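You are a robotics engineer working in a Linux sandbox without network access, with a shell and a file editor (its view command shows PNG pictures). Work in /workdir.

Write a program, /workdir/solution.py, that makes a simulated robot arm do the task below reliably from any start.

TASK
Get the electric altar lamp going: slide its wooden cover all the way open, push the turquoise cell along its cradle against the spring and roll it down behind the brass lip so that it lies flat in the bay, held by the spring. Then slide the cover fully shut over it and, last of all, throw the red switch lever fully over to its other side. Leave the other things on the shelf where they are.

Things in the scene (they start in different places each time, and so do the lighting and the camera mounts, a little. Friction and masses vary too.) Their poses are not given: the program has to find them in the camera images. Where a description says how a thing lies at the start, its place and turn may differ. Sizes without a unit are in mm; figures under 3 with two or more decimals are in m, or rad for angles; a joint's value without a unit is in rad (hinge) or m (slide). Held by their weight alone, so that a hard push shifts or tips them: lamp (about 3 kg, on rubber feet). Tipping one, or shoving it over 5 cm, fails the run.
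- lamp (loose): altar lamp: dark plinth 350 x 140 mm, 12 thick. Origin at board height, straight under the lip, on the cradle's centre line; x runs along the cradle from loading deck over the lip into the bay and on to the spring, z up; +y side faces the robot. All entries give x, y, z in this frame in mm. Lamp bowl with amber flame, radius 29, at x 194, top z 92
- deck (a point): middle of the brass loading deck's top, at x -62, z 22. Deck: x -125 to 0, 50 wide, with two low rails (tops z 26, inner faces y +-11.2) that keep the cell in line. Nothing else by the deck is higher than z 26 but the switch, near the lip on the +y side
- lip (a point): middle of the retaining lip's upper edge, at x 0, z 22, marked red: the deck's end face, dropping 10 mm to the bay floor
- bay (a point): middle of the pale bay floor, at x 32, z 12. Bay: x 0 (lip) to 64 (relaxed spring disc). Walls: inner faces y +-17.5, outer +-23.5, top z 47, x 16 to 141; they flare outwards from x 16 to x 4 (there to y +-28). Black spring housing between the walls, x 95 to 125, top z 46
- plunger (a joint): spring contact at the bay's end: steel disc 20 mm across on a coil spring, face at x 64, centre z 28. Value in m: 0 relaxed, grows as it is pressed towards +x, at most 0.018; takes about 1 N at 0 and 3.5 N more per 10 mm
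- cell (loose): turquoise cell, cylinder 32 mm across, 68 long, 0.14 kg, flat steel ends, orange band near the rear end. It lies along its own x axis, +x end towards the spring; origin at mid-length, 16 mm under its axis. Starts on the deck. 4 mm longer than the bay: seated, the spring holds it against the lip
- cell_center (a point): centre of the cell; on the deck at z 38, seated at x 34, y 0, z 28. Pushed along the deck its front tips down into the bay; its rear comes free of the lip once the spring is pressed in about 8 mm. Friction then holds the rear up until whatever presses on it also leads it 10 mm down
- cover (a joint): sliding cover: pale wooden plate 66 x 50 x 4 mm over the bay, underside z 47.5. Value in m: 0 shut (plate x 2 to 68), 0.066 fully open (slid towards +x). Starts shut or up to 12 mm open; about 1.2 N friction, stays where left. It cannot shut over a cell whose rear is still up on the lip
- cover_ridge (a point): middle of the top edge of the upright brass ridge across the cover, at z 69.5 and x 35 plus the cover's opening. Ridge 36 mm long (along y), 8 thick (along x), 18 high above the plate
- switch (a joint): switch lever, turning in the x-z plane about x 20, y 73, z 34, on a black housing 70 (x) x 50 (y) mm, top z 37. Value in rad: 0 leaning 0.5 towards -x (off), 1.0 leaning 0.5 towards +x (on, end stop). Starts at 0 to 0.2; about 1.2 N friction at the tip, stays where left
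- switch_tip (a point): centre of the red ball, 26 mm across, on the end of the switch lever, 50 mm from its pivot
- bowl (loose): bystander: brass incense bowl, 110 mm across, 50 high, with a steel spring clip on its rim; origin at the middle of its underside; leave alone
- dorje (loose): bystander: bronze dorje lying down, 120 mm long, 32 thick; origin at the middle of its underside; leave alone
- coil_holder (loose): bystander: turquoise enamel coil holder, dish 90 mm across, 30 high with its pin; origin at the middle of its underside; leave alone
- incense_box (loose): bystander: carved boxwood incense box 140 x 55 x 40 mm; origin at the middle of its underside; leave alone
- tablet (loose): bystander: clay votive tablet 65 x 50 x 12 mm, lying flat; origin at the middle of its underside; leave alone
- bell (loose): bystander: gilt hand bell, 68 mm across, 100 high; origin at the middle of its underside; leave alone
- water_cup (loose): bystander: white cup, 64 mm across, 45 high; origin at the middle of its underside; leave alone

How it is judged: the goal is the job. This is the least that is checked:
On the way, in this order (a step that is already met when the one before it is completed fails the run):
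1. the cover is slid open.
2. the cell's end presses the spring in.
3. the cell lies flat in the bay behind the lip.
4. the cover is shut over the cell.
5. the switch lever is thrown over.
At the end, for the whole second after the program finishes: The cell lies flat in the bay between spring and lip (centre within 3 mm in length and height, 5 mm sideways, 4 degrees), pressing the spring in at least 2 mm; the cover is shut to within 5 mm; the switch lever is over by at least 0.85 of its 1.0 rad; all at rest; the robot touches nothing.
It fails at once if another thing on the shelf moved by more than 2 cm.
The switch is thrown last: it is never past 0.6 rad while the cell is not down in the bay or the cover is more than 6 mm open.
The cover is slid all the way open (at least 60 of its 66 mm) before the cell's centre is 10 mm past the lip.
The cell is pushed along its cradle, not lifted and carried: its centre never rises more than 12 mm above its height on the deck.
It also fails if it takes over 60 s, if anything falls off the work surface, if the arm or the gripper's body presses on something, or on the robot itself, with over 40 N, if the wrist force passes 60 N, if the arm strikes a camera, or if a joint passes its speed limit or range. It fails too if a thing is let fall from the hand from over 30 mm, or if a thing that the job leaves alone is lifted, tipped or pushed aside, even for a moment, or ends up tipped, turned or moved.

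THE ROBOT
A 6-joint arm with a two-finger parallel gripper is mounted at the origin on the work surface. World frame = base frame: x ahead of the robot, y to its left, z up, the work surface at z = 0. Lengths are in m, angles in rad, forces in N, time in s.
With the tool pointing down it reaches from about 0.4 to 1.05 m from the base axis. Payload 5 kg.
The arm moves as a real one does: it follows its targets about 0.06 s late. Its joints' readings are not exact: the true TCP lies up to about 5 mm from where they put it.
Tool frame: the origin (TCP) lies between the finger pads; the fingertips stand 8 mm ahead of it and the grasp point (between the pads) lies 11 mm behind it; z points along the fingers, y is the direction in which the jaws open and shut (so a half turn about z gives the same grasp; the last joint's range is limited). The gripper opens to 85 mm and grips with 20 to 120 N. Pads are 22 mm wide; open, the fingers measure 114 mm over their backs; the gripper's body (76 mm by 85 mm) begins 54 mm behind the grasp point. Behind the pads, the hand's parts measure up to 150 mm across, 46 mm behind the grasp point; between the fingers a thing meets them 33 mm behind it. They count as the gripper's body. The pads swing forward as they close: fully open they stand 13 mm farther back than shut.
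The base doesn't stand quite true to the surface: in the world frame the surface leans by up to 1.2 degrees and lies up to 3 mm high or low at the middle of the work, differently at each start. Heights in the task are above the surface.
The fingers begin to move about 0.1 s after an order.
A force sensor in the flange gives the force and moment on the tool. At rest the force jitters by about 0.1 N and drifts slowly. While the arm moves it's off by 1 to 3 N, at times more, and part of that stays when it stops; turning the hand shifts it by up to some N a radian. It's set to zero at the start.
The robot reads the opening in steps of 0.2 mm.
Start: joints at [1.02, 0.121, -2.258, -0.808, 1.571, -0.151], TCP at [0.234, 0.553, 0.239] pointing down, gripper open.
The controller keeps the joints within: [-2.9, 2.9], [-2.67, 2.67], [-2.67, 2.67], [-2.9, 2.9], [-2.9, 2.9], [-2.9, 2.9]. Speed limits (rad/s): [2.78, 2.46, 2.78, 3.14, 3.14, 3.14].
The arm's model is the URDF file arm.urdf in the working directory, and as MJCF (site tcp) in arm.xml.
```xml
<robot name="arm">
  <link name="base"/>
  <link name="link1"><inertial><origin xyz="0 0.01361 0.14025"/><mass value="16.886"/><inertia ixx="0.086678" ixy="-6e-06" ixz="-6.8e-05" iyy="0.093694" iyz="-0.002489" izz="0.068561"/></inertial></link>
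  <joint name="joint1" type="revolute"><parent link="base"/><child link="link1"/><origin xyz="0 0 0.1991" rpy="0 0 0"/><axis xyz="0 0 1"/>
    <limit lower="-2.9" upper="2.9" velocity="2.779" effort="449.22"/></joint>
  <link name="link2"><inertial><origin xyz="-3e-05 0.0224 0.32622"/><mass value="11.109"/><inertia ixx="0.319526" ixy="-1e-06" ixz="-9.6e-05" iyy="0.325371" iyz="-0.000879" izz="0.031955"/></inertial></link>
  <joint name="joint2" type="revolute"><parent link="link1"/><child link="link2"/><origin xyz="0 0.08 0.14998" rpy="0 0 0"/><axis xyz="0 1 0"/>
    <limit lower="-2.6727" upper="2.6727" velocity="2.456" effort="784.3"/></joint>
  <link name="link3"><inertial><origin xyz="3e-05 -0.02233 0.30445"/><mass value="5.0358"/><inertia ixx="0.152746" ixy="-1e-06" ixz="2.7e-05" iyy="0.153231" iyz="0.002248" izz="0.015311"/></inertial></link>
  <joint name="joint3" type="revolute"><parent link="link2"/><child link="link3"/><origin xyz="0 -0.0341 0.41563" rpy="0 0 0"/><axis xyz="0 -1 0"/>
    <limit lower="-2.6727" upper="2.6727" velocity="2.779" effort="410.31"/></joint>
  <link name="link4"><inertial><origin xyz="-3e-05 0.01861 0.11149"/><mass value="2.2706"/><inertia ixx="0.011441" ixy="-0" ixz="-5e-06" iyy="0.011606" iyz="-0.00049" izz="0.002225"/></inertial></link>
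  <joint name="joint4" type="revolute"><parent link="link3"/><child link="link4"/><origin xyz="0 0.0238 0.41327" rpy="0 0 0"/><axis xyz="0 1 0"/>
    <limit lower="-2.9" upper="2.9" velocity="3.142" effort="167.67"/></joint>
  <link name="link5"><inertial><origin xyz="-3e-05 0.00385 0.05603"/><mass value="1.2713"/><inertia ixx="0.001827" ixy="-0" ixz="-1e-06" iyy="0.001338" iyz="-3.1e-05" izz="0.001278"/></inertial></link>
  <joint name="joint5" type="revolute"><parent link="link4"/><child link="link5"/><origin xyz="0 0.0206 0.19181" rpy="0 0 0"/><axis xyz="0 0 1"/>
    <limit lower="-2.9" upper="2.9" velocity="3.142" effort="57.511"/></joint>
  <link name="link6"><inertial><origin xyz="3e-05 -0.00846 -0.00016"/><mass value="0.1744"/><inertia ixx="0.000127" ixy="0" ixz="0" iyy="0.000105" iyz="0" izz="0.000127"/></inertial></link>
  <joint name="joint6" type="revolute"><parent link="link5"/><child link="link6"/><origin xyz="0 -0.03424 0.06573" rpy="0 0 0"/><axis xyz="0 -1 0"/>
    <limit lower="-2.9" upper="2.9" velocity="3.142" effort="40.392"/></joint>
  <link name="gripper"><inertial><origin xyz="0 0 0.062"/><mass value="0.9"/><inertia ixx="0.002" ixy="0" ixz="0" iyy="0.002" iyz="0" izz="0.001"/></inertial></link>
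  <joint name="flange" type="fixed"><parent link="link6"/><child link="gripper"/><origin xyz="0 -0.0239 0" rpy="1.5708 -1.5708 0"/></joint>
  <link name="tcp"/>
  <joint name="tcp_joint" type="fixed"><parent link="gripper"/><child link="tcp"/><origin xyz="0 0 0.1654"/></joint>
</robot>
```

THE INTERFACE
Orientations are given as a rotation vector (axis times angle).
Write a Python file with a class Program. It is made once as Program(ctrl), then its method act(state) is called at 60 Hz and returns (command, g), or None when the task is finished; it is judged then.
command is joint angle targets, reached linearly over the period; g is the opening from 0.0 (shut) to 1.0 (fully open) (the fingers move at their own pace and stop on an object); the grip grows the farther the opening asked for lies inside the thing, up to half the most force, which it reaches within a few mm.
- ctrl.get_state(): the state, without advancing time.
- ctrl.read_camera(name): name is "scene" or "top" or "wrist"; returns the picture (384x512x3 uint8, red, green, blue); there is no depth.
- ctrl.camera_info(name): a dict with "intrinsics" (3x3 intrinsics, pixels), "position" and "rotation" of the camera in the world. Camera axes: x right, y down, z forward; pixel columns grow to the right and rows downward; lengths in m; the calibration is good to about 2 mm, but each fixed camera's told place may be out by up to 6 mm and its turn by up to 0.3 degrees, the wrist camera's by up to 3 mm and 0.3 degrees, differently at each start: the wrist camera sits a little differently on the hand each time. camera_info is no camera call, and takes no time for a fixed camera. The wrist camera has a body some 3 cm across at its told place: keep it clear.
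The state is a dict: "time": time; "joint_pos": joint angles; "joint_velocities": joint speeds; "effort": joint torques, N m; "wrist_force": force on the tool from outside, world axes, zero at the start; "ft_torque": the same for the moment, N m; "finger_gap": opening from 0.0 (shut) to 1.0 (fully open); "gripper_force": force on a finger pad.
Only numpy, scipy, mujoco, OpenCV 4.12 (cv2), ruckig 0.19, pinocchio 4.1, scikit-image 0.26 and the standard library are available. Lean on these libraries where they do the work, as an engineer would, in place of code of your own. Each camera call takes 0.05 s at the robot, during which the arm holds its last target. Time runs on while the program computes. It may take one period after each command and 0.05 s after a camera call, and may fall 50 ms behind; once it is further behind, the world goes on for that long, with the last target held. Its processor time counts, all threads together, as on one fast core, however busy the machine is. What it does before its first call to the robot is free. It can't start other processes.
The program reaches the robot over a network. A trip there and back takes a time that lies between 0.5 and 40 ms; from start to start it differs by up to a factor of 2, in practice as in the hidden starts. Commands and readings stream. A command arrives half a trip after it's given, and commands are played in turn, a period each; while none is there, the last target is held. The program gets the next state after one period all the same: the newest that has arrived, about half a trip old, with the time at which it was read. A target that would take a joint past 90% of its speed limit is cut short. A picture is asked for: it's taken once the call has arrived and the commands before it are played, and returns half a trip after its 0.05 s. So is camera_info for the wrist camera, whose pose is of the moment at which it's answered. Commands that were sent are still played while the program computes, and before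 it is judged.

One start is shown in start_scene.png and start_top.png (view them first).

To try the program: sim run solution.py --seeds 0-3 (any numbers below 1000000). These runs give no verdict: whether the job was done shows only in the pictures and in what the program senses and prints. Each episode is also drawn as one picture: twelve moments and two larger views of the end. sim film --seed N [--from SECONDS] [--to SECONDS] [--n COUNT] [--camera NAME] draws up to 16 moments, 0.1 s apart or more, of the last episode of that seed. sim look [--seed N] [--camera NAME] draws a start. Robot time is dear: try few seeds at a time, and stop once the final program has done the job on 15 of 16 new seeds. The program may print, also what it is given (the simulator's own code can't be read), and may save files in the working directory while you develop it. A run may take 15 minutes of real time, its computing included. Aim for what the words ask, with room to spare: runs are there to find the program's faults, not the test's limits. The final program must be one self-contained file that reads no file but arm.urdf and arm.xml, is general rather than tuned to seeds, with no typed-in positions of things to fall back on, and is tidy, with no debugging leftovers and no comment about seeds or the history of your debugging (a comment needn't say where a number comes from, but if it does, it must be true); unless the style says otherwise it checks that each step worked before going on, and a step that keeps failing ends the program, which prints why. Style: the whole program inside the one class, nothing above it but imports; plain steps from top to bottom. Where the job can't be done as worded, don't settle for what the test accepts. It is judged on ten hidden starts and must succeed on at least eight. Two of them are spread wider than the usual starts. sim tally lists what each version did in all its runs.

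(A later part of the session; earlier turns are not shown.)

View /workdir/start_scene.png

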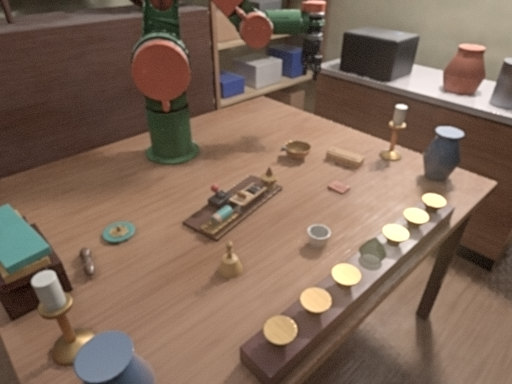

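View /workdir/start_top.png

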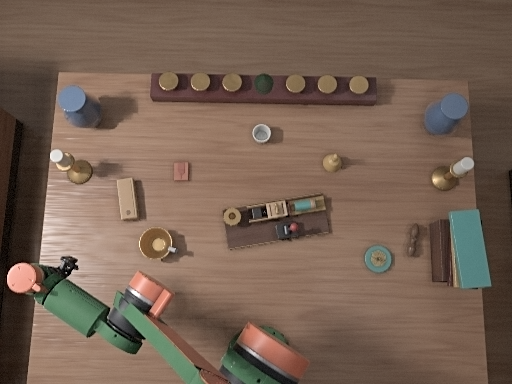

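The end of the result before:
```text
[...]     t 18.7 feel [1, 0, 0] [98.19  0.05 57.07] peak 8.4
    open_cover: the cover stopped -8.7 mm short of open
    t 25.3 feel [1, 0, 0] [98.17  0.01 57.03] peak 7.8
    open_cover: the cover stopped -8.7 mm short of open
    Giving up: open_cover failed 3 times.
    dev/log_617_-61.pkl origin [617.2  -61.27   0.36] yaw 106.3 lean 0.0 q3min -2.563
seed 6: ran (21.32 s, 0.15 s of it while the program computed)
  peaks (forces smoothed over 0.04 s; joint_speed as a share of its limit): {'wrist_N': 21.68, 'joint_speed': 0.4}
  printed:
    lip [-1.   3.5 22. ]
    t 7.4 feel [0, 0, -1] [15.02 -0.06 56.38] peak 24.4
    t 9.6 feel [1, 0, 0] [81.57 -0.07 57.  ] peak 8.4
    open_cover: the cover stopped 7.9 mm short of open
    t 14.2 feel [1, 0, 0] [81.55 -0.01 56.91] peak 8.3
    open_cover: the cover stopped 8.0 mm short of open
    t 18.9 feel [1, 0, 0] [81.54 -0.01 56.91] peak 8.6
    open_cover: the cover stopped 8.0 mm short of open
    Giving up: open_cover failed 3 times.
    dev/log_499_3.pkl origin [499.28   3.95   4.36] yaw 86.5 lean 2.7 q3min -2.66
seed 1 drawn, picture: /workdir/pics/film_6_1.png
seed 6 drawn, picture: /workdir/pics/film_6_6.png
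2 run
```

```bash
cd /workdir; sim film --seed 6 --from 6 --to 10 --n 12 --camera wrist; sim film --seed 1 --from 16 --to 19 --n 12 --camera wrist; cat > dev/pl.py <<'E'
import pickle,sys,numpy as np
np.set_printoptions(precision=2,suppress=True,linewidth=200,threshold=100000)
D=pickle.load(open(sys.argv[1],'rb'));L=D['log'];a,b,n=map(float,sys.argv[2:5])
L=L[(L[:,0]>=a)&(L[:,0]<=b)][::int(n)]
print(np.c_[L[:,0],(L[:,1:4]-D['o'])@D['A'],(L[:,4:7]-D['o'])@D['A'],L[:,7:10]@D['A'],abs(L[:,22:]).max(1)])
E
python dev/pl.py dev/log_499_3.pkl 3 10 4
```

```text
picture: /workdir/pics/part_0_6.png
picture: /workdir/pics/part_1_1.png
[[  3.01 -35.31  19.1  171.77 -35.59  15.28 189.8   -2.42  -0.98   0.77   0.51]
 [  3.08 -35.31  19.1  161.18 -35.55  15.48 180.76  -2.41  -1.72   1.22   0.65]
 [  3.14 -35.31  19.1  150.11 -35.43  16.14 169.24  -0.44  -2.27   1.15   0.73]
 [  3.21 -35.31  19.1  139.52 -35.25  17.07 156.38  -2.03  -2.44   2.33   0.76]
 [  3.27 -35.31  19.1  130.3  -35.06  18.13 143.37  -4.13  -1.05   0.18   0.71]
 [  3.34 -35.31  19.1  123.16 -34.85  19.26 131.34  -1.01  -1.72   0.47   0.63]
 [  3.41 -35.31  19.1  118.48 -34.64  20.33 121.35  -1.71  -1.3    0.19   0.49]
 [  3.48 -35.31  19.1  116.19 -34.49  21.16 114.27  -2.43  -1.04   0.04   0.31]
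 [  3.54 -35.31  19.1  115.65 -34.42  21.5  110.75  -3.39  -1.45  -1.36   0.1 ]
 [  3.61 -35.31  19.1  115.64 -34.52  21.   111.07  -3.57  -1.23  -0.36   0.06]
 [  3.67 -35.31  19.1  115.64 -34.81  19.44 114.27  -2.12  -0.87  -1.82   0.13]
 [  3.74 -35.31  19.1  115.64 -35.18  17.66 118.01  -2.96  -1.59  -0.47   0.1 ]
 [  3.81 -35.31  19.1  115.64 -35.44  16.59 120.28  -3.22  -1.6    0.1    0.04]
 [  4.06 -35.26  19.09 115.64 -35.72  16.96 120.17  -2.49  -1.43  -0.27   0.  ]
 [  4.12 -34.26  18.73 115.64 -35.72  17.01 120.09  -2.66  -1.48  -0.73   0.  ]
 [  4.19 -31.17  17.65 115.64 -35.52  17.09 119.92  -2.68  -2.14  -0.19   0.03]
 [  4.26 -25.7   15.72 115.64 -33.54  17.4  119.    -3.52  -0.9    0.27   0.1 ]
 [  4.33 -18.27  13.11 115.64 -28.8   16.85 117.69  -3.31  -0.8    0.64   0.2 ]
 [  4.39  -9.75  10.11 115.64 -21.48  14.61 116.74  -2.53  -0.94  -0.55   0.27]
 [  4.46  -1.23   7.11 115.64 -12.44  11.17 116.24  -2.15  -1.14  -1.02   0.31]
 [  4.53   6.2    4.5  115.64  -2.75   7.51 115.93  -3.49  -0.6    0.42   0.3 ]
 [  4.59  11.67   2.58 115.64   5.94   4.45 115.66  -3.21  -1.05   0.31   0.24]
 [  4.66  14.76   1.49 115.64  12.47   2.29 115.44  -2.99  -1.25   0.56   0.16]
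 [  4.72  15.76   1.14 115.64  16.23   1.15 115.3   -2.    -1.45  -0.19   0.07]
 [  4.79  15.81   1.12 115.6   17.25   0.9  115.28  -2.87  -1.07   0.38   0.01]
 [  4.86  15.81   1.12 114.56  16.81   0.82 115.39  -2.81  -1.26  -0.04   0.02]
 [  4.92  15.81   1.12 111.35  16.06   0.44 115.59  -2.84  -1.45  -0.36   0.08]
 [  4.99  15.81   1.12 105.69  15.46  -0.98 115.69  -3.13  -1.17   0.4    0.26]
 [  5.06  15.81   1.12  97.99  15.2   -2.31 113.11  -2.5   -1.93   1.87   0.4 ]
 [  5.12  15.81   1.12  89.15  15.17  -2.57 106.38  -3.46  -3.17  -0.6    0.51]
 [  5.19  15.81   1.12  80.32  15.22  -1.74  96.3   -2.86  -1.44   0.45   0.62]
 [  5.26  15.81   1.12  72.62  15.39   0.33  84.36  -2.22  -1.13  -0.84   0.63]
 [  5.33  15.81   1.12  66.96  15.59   2.97  72.63  -2.56  -1.74  -1.59   0.55]
 [  5.39  15.81   1.12  63.75  15.71   4.96  63.27  -2.8   -2.01  -1.03   0.4 ]
 [  5.46  15.81   1.12  62.71  15.76   5.91  57.54  -2.98  -1.45  -0.36   0.19]
 [  5.53  15.81   1.12  62.67  15.72   5.47  56.27  -2.57  -1.17  -0.04   0.02]
 [  5.59  15.81   1.12  62.67  15.58   3.63  58.85  -2.64  -1.8    0.13   0.12]
 [  5.66  15.81   1.12  62.67  15.38   1.11  63.09  -2.07  -2.29   0.74   0.12]
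 [  5.72  15.81   1.12  62.67  15.22  -0.79  66.36  -1.93  -1.24   0.8    0.07]
 [  5.79  15.81   1.12  62.67  15.21  -1.59  67.7   -2.9   -0.46   0.11   0.01]
 [  5.86  15.81   1.12  62.27  15.21  -1.65  67.74  -2.6   -0.95  -0.45   0.01]
 [  5.92  15.81   1.12  61.73  15.21  -1.58  67.38  -2.63  -1.08   0.17   0.03]
 [  5.99  15.81   1.12  61.2   15.29  -1.34  66.31  -1.92  -1.27  -0.03   0.07]
 [  6.06  15.81   1.12  60.67  15.44  -0.6   64.36  -2.3   -1.44   0.29   0.08]
 [  6.12  15.81   1.12  60.13  15.59   0.31  62.21  -2.74  -1.4    0.42   0.08]
 [  6.19  15.81   1.12  59.6   15.7    0.99  60.5   -2.63  -1.05  -0.18   0.06]
 [  6.26  15.81   1.12  59.07  15.77   1.32  59.44  -1.95  -1.46   0.65   0.04]
 [  6.33  15.81   1.12  58.53  15.81   1.3   58.9   -2.16  -1.61   0.13   0.03]
 [  6.39  15.81   1.12  58.    15.8    1.13  58.63  -2.39  -1.33   0.15   0.03]
 [  6.46  15.81   1.12  57.47  15.81   0.97  58.34  -2.98  -1.42   0.06   0.03]
 [  6.53  15.81   1.12  56.93  15.81   0.89  57.93  -2.75  -0.8   -0.26   0.03]
 [  6.59  15.81   1.12  56.4   15.82   0.92  57.35  -2.77  -1.35  -0.22   0.04]
 [  6.66  15.81   1.12  55.87  15.82   0.99  56.7   -2.49  -1.08  -0.2    0.04]
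 [  6.72  15.81   1.12  55.33  15.82   1.09  56.02  -2.22  -1.94  -0.1    0.04]
 [  6.79  15.81   1.12  54.8   15.83   1.14  55.4   -2.39  -1.81   0.57   0.03]
 [  6.86  15.81   1.12  54.27  15.83   1.16  54.84  -2.45  -1.87   0.14   0.03]
 [  6.92  15.81   1.12  53.73  15.83   1.14  54.33  -2.47  -1.66   0.52   0.03]
 [  6.99  15.81   1.12  53.2   15.83   1.12  53.82  -2.52  -1.41   0.31   0.03]
 [  7.06  15.81   1.12  52.67  15.82   1.1   53.32  -2.39  -1.15   0.64   0.03]
 [  7.12  15.81   1.12  52.13  15.83   1.1   52.79  -2.7   -1.2    0.61   0.03]
 [  7.19  15.81   1.12  51.6   15.83   1.11  52.25  -2.93  -1.42   0.52   0.03]
 [  7.26  15.81   1.12  51.85  15.82   0.97  51.85  -2.37   3.49  12.69   0.04]
 [  7.33  15.82   1.09  54.07  15.81   0.88  51.64  -1.62   7.92  24.21   0.01]
 [  7.39  15.83   1.06  55.89  15.83   1.14  51.94  -2.4   -3.3    7.77   0.14]
 [  7.46  15.83   1.06  56.23  15.84   1.28  53.44  -2.82  -0.91  -0.72   0.14]
 [  7.53  15.83   1.06  57.    15.72  -0.24  56.54  -3.24  -1.73  -0.45   0.1 ]
 [  7.59  15.57   0.22  57.    15.65  -1.14  58.6   -3.05  -1.19   0.5    0.05]
 [  7.66  15.5    0.    57.    15.67  -0.99  58.83  -2.26  -1.84   0.65   0.03]
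 [  7.72  15.53   0.    57.    15.71  -0.37  58.03  -2.23  -1.68   0.41   0.02]
 [  7.79  15.9    0.    57.    15.75   0.1   57.26  -2.68  -1.68   0.09   0.02]
 [  7.86  16.93   0.    57.    15.82   0.45  56.66  -2.2   -1.67  -0.2    0.01]
 [  7.92  18.83   0.    57.    16.4    0.68  56.37  -2.99  -1.96   0.15   0.04]
 [  7.99  21.69   0.    57.    17.9    0.92  56.26  -2.94  -1.32  -0.29   0.07]
 [  8.06  25.5    0.    57.    20.48   0.96  56.27  -3.43  -1.35  -0.65   0.09]
 [  8.12  30.19   0.    57.    24.12   0.75  56.43  -5.83  -0.21  -0.85   0.13]
 [  8.19  35.59   0.    57.    28.75   0.52  56.61  -4.87  -0.63  -1.01   0.15]
 [  8.26  41.51   0.    57.    34.28   0.3   56.83  -4.39  -1.7   -3.04   0.17]
 [  8.32  47.72   0.    57.    40.34   0.11  57.08  -4.92  -0.8   -0.84   0.18]
 [  8.39  53.95   0.    57.    46.72  -0.02  57.23  -4.89  -1.13  -1.99   0.19]
 [  8.46  59.97   0.    57.    53.14  -0.1   57.28  -4.62  -1.23  -1.37   0.19]
 [  8.53  65.52   0.    57.    59.35  -0.15  57.26  -4.28  -2.6   -0.78   0.18]
 [  8.59  70.4    0.    57.    65.09  -0.22  57.24  -4.66  -3.02  -0.1    0.16]
 [  8.66  74.45   0.    57.    70.16  -0.24  57.21  -4.49  -3.18   0.86   0.14]
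 [  8.72  77.55   0.    57.    74.36  -0.22  57.16  -4.42  -3.12   1.33   0.11]
 [  8.79  79.68   0.    57.    77.59  -0.15  57.11  -4.11  -2.8    0.79   0.08]
 [  8.86  80.91   0.    57.    79.81  -0.09  57.07  -4.46  -2.52   0.99   0.05]
 [  8.93  81.42   0.    57.    81.06  -0.05  57.04  -4.85  -2.55   0.88   0.03]
 [  8.99  81.5    0.    57.    81.38  -0.04  57.02 -11.43  -3.19   0.89   0.01]
 [  9.06  81.5    0.    57.    81.37  -0.04  57.01 -11.54  -2.98   1.12   0.  ]
 [  9.12  81.5    0.    57.    81.37  -0.04  57.01 -11.53  -3.24   1.     0.  ]
 [  9.19  81.77   0.    57.    81.37  -0.03  57.01 -11.35  -3.01   0.94   0.  ]
 [  9.26  82.3    0.    57.    81.37  -0.03  57.01 -11.46  -3.08   0.92   0.01]
 [  9.32  82.83   0.    57.    81.44  -0.03  56.99 -13.36  -3.5    1.39   0.02]
 [  9.39  83.21  -0.    57.    81.57  -0.07  57.   -16.79  -2.54   0.98   0.02]
 [  9.46  81.84  -0.02  57.    81.7   -0.09  56.99 -19.87  -1.8    1.47   0.01]
 [  9.53  78.96  -0.05  57.    81.47  -0.14  56.97 -13.85  -0.49   2.25   0.03]
 [  9.59  77.59  -0.07  57.    80.32  -0.5   56.98  -2.35  -2.13  -0.11   0.09]
 [  9.66  77.57  -0.07  57.14  78.34  -0.99  57.09  -2.81  -2.18  -0.43   0.05]
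 [  9.72  77.57  -0.07  58.56  77.5   -0.88  57.02  -2.44  -1.19  -0.36   0.01]
 [  9.79  77.57  -0.07  62.22  77.46  -0.26  57.03  -2.65  -1.7    0.08   0.09]
 [  9.86  77.57  -0.07  68.34  77.4    1.19  57.82  -1.88  -1.5   -1.15   0.25]
 [  9.93  77.57  -0.07  76.55  77.34   2.51  61.49  -1.85  -0.19  -0.77   0.38]
 [  9.99  77.57  -0.07  86.04  77.32   2.81  69.    -2.38  -0.77  -1.85   0.54]]
```

View /workdir/pics/part_0_6.png

View /workdir/pics/part_1_1.png

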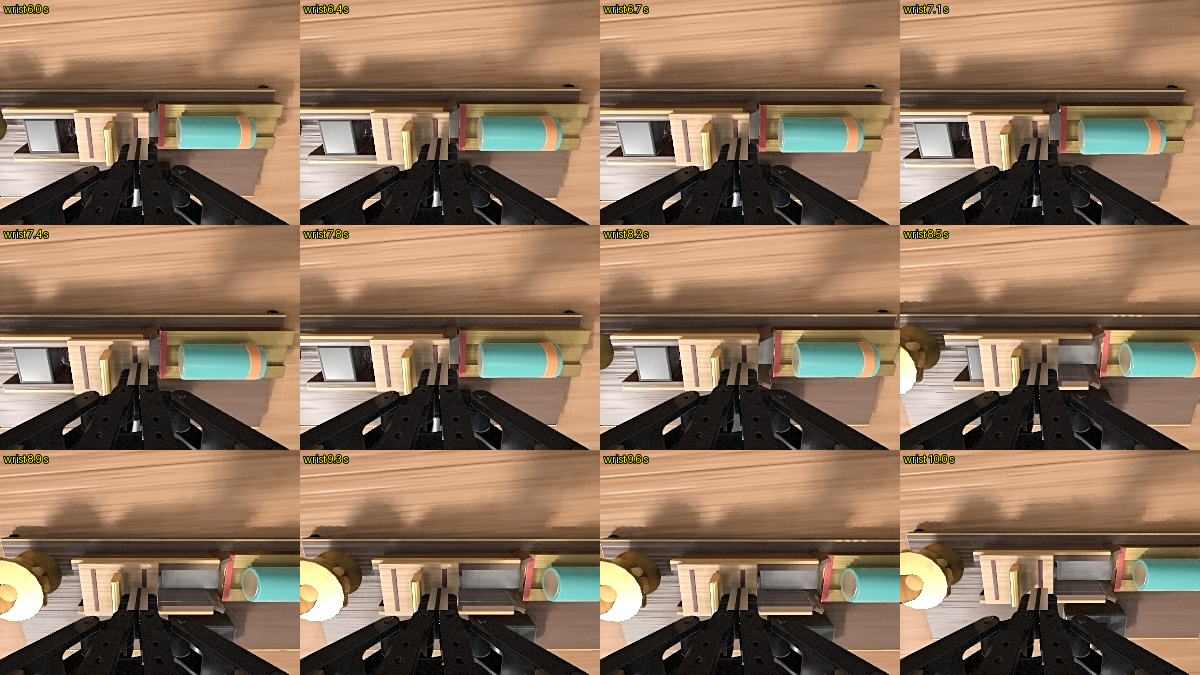

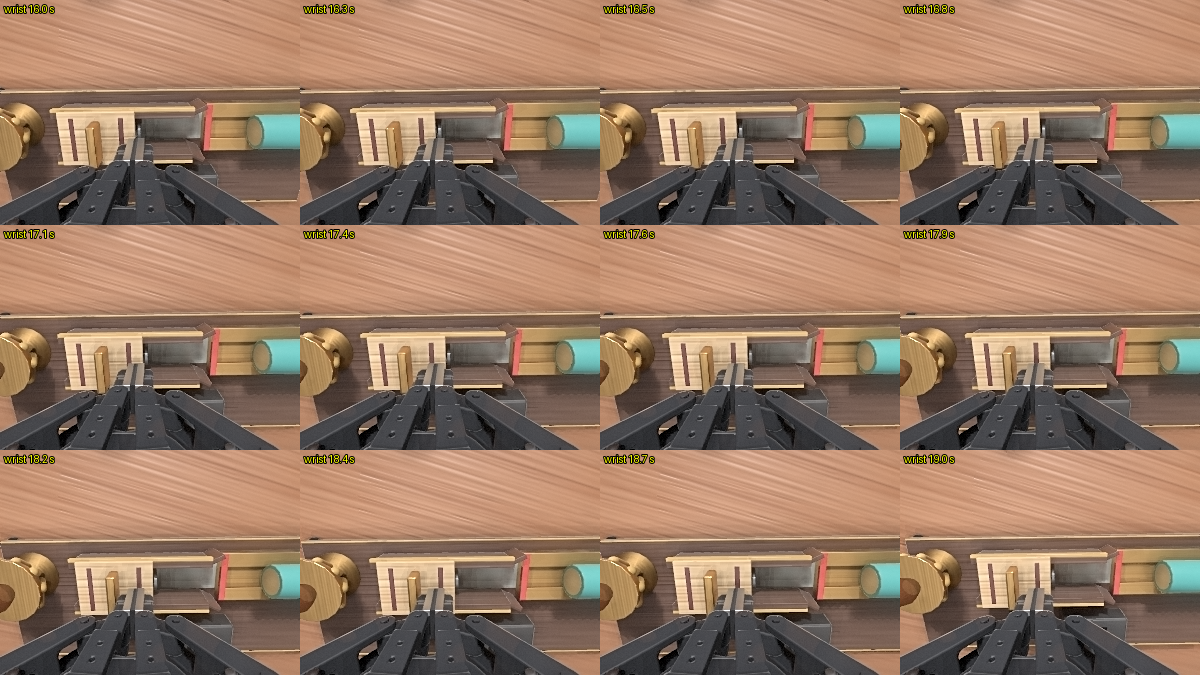

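```bash
cd /workdir; python dev/pl.py dev/log_617_-61.pkl 9 12.5 12; cat > dev/fit.py <<'E'
import pickle,numpy as np
from scipy import signal,optimize
for f in ('dev/log_499_3.pkl','dev/log_617_-61.pkl'):
    L=pickle.load(open(f,'rb'))['log']; L=L[(L[:,0]>.6)&(L[:,0]<7)]
    t=np.arange(L[0,0],L[-1,0],1/120)
    for j in range(6):
        y=np.interp(t,L[:,0],L[:,16+j])-L[0,10+j]
        def r(p):
            u=np.interp(t-p[2],L[:,0],L[:,10+j])-L[0,10+j]
            return signal.lsim(([p[3]*p[0]**2,p[0]**2],[1,2*p[1]*p[0],p[0]**2]),u,t)[1]-y
        o=optimize.least_squares(r,[12,.4,.05,.01]);print(j,o.x.round(3),np.std(o.fun).round(5))
E
python dev/fit.py
```

```text
[[  9.    58.5    0.    57.    51.67   0.27  56.81  -1.95   2.43  -2.07   0.14]
 [  9.2   73.52   0.    57.    69.02   0.01  57.    -1.08   0.76  -0.39   0.11]
 [  9.4   80.68   0.    57.    79.3   -0.1   57.04 -10.14   1.04  -2.71   0.05]
 [  9.6   81.5    0.    57.    80.61   0.02  57.15 -13.94   1.42  -3.92   0.  ]
 [  9.8   82.17   0.    57.    80.61   0.02  57.14 -13.96   1.73  -3.83   0.01]
 [ 10.    83.77   0.    57.    81.63   0.07  57.1  -14.38   2.21  -3.48   0.01]
 [ 10.2   85.37   0.    57.    83.28   0.09  57.12 -14.43   2.18  -2.74   0.01]
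 [ 10.4   86.97   0.    57.    84.88   0.1   57.11 -14.43   2.66  -2.9    0.01]
 [ 10.6   88.57   0.    57.    86.48   0.09  57.11 -14.32   2.24  -3.03   0.01]
 [ 10.8   90.17   0.    57.    88.08   0.08  57.12 -14.34   2.94  -2.73   0.01]
 [ 11.    91.77   0.    57.    89.67   0.07  57.12 -14.68   2.78  -2.8    0.01]
 [ 11.2   93.37   0.    57.    91.27   0.08  57.12 -14.52   2.92  -2.52   0.01]
 [ 11.4   94.97   0.    57.    92.86   0.06  57.13 -14.73   2.7   -2.67   0.01]
 [ 11.6   96.57   0.    57.    94.46   0.06  57.13 -14.37   3.02  -2.65   0.01]
 [ 11.8   98.17   0.    57.    96.05   0.05  57.13 -14.61   3.2   -2.89   0.01]
 [ 12.    99.37   0.    57.14  97.66   0.05  57.13 -15.4    2.82  -2.82   0.01]
 [ 12.2   99.37   0.    68.34  98.6    1.09  58.49  -8.64  -1.5   -9.64   0.18]
 [ 12.4   99.37   0.    95.81 100.     1.93  79.15  -0.24   2.24   0.39   0.5 ]]
0 [ 1.65818e+02  1.26800e+00 -9.00000e-03 -7.30000e-02] 0.00136
1 [12.96   0.414 -0.025 -0.043] 0.00365
2 [5.662 2.634 0.056 0.932] 0.00203
3 [ 5.082e+01  6.800e-01  3.000e-02 -2.300e-02] 0.00054
4 [72.904  6.468 -0.114 -0.138] 0.0002
5 [14.058  2.099  0.067  0.279] 0.00071
0 [17.388  1.406  0.075  0.159] 0.00169
1 [13.462  0.351  0.058  0.027] 0.0033
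2 [2.12000e-01 9.25270e+01 6.20000e-02 8.91959e+02] 0.00157
3 [17.707  5.181  0.075  0.581] 0.00051
4 [ 4.399  5.675 -2.632  3.777] 1e-05
5 [5.849 3.595 0.057 1.207] 0.00035
```

```bash
cd /workdir; python -c "
import pickle,numpy as np
np.set_printoptions(precision=3,suppress=True,linewidth=200,threshold=100000)
L=pickle.load(open('dev/log_499_3.pkl','rb'))['log']
v=np.gradient(L[:,10:16],axis=0)*60
m=(L[:,0]>4.75)&(L[:,0]<6.5)
print(np.c_[L[:,0],v[:,1],L[:,23],L[:,11]-L[:,17],v[:,3],L[:,25],L[:,13]-L[:,19]][m][::2])"
```

```text
[[ 4.758  0.001  0.007 -0.002 -0.001  0.009  0.   ]
 [ 4.792  0.017 -0.001 -0.002 -0.018  0.003 -0.   ]
 [ 4.825  0.06  -0.005 -0.    -0.062  0.    -0.001]
 [ 4.858  0.121 -0.004  0.003 -0.125 -0.001 -0.004]
 [ 4.892  0.192  0.002  0.008 -0.198 -0.015 -0.01 ]
 [ 4.925  0.269  0.026  0.015 -0.276 -0.077 -0.016]
 [ 4.958  0.344  0.075  0.024 -0.351 -0.168 -0.023]
 [ 4.992  0.413  0.148  0.033 -0.418 -0.258 -0.028]
 [ 5.025  0.472  0.239  0.041 -0.473 -0.34  -0.033]
 [ 5.058  0.518  0.337  0.048 -0.514 -0.402 -0.037]
 [ 5.092  0.547  0.429  0.053 -0.537 -0.454 -0.041]
 [ 5.125  0.558  0.509  0.056 -0.542 -0.499 -0.043]
 [ 5.158  0.551  0.574  0.057 -0.528 -0.531 -0.043]
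 [ 5.192  0.525  0.618  0.055 -0.498 -0.546 -0.043]
 [ 5.225  0.482  0.638  0.051 -0.453 -0.54  -0.04 ]
 [ 5.258  0.424  0.634  0.045 -0.395 -0.517 -0.037]
 [ 5.292  0.355  0.605  0.037 -0.328 -0.476 -0.032]
 [ 5.325  0.279  0.554  0.028 -0.255 -0.422 -0.027]
 [ 5.358  0.2    0.485  0.019 -0.182 -0.358 -0.021]
 [ 5.392  0.126  0.398  0.009 -0.114 -0.289 -0.015]
 [ 5.425  0.063  0.301  0.001 -0.057 -0.211 -0.01 ]
 [ 5.458  0.018  0.194 -0.006 -0.016 -0.137 -0.005]
 [ 5.492  0.001  0.088 -0.011 -0.001 -0.069 -0.002]
 [ 5.525  0.    -0.01  -0.012  0.    -0.025 -0.   ]
 [ 5.558  0.    -0.076 -0.011  0.     0.001 -0.   ]
 [ 5.592  0.    -0.117 -0.007  0.    -0.001 -0.   ]
 [ 5.625  0.    -0.132 -0.003  0.     0.001 -0.   ]
 [ 5.658  0.    -0.124  0.001  0.    -0.001 -0.   ]
 [ 5.692  0.    -0.1    0.005  0.     0.    -0.   ]
 [ 5.725  0.    -0.068  0.008  0.     0.001 -0.   ]
 [ 5.758  0.    -0.039  0.01   0.    -0.001 -0.   ]
 [ 5.792  0.    -0.014  0.011  0.     0.001 -0.   ]
 [ 5.825  0.033  0.002  0.011 -0.03   0.002 -0.001]
 [ 5.858  0.033  0.006  0.012 -0.03  -0.    -0.002]
 [ 5.892  0.033  0.016  0.013 -0.03  -0.012 -0.003]
 [ 5.925  0.033  0.034  0.013 -0.03  -0.028 -0.003]
 [ 5.958  0.033  0.053  0.013 -0.03  -0.037 -0.003]
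 [ 5.992  0.033  0.069  0.012 -0.03  -0.035 -0.003]
 [ 6.025  0.033  0.08   0.011 -0.03  -0.033 -0.002]
 [ 6.058  0.033  0.084  0.009 -0.03  -0.028 -0.002]
 [ 6.092  0.033  0.083  0.007 -0.03  -0.027 -0.002]
 [ 6.125  0.033  0.077  0.006 -0.03  -0.028 -0.003]
 [ 6.158  0.033  0.069  0.004 -0.03  -0.029 -0.003]
 [ 6.192  0.033  0.058  0.003 -0.03  -0.033 -0.003]
 [ 6.225  0.033  0.049  0.003 -0.03  -0.031 -0.002]
 [ 6.258  0.033  0.04   0.002 -0.03  -0.031 -0.002]
 [ 6.292  0.033  0.034  0.002 -0.03  -0.031 -0.002]
 [ 6.325  0.033  0.029  0.002 -0.03  -0.03  -0.002]
 [ 6.358  0.033  0.026  0.002 -0.03  -0.029 -0.002]
 [ 6.392  0.033  0.025  0.003 -0.03  -0.032 -0.002]
 [ 6.425  0.033  0.027  0.003 -0.03  -0.029 -0.002]
 [ 6.458  0.033  0.028  0.003 -0.03  -0.028 -0.002]
 [ 6.492  0.033  0.03   0.003 -0.03  -0.03  -0.002]]
```

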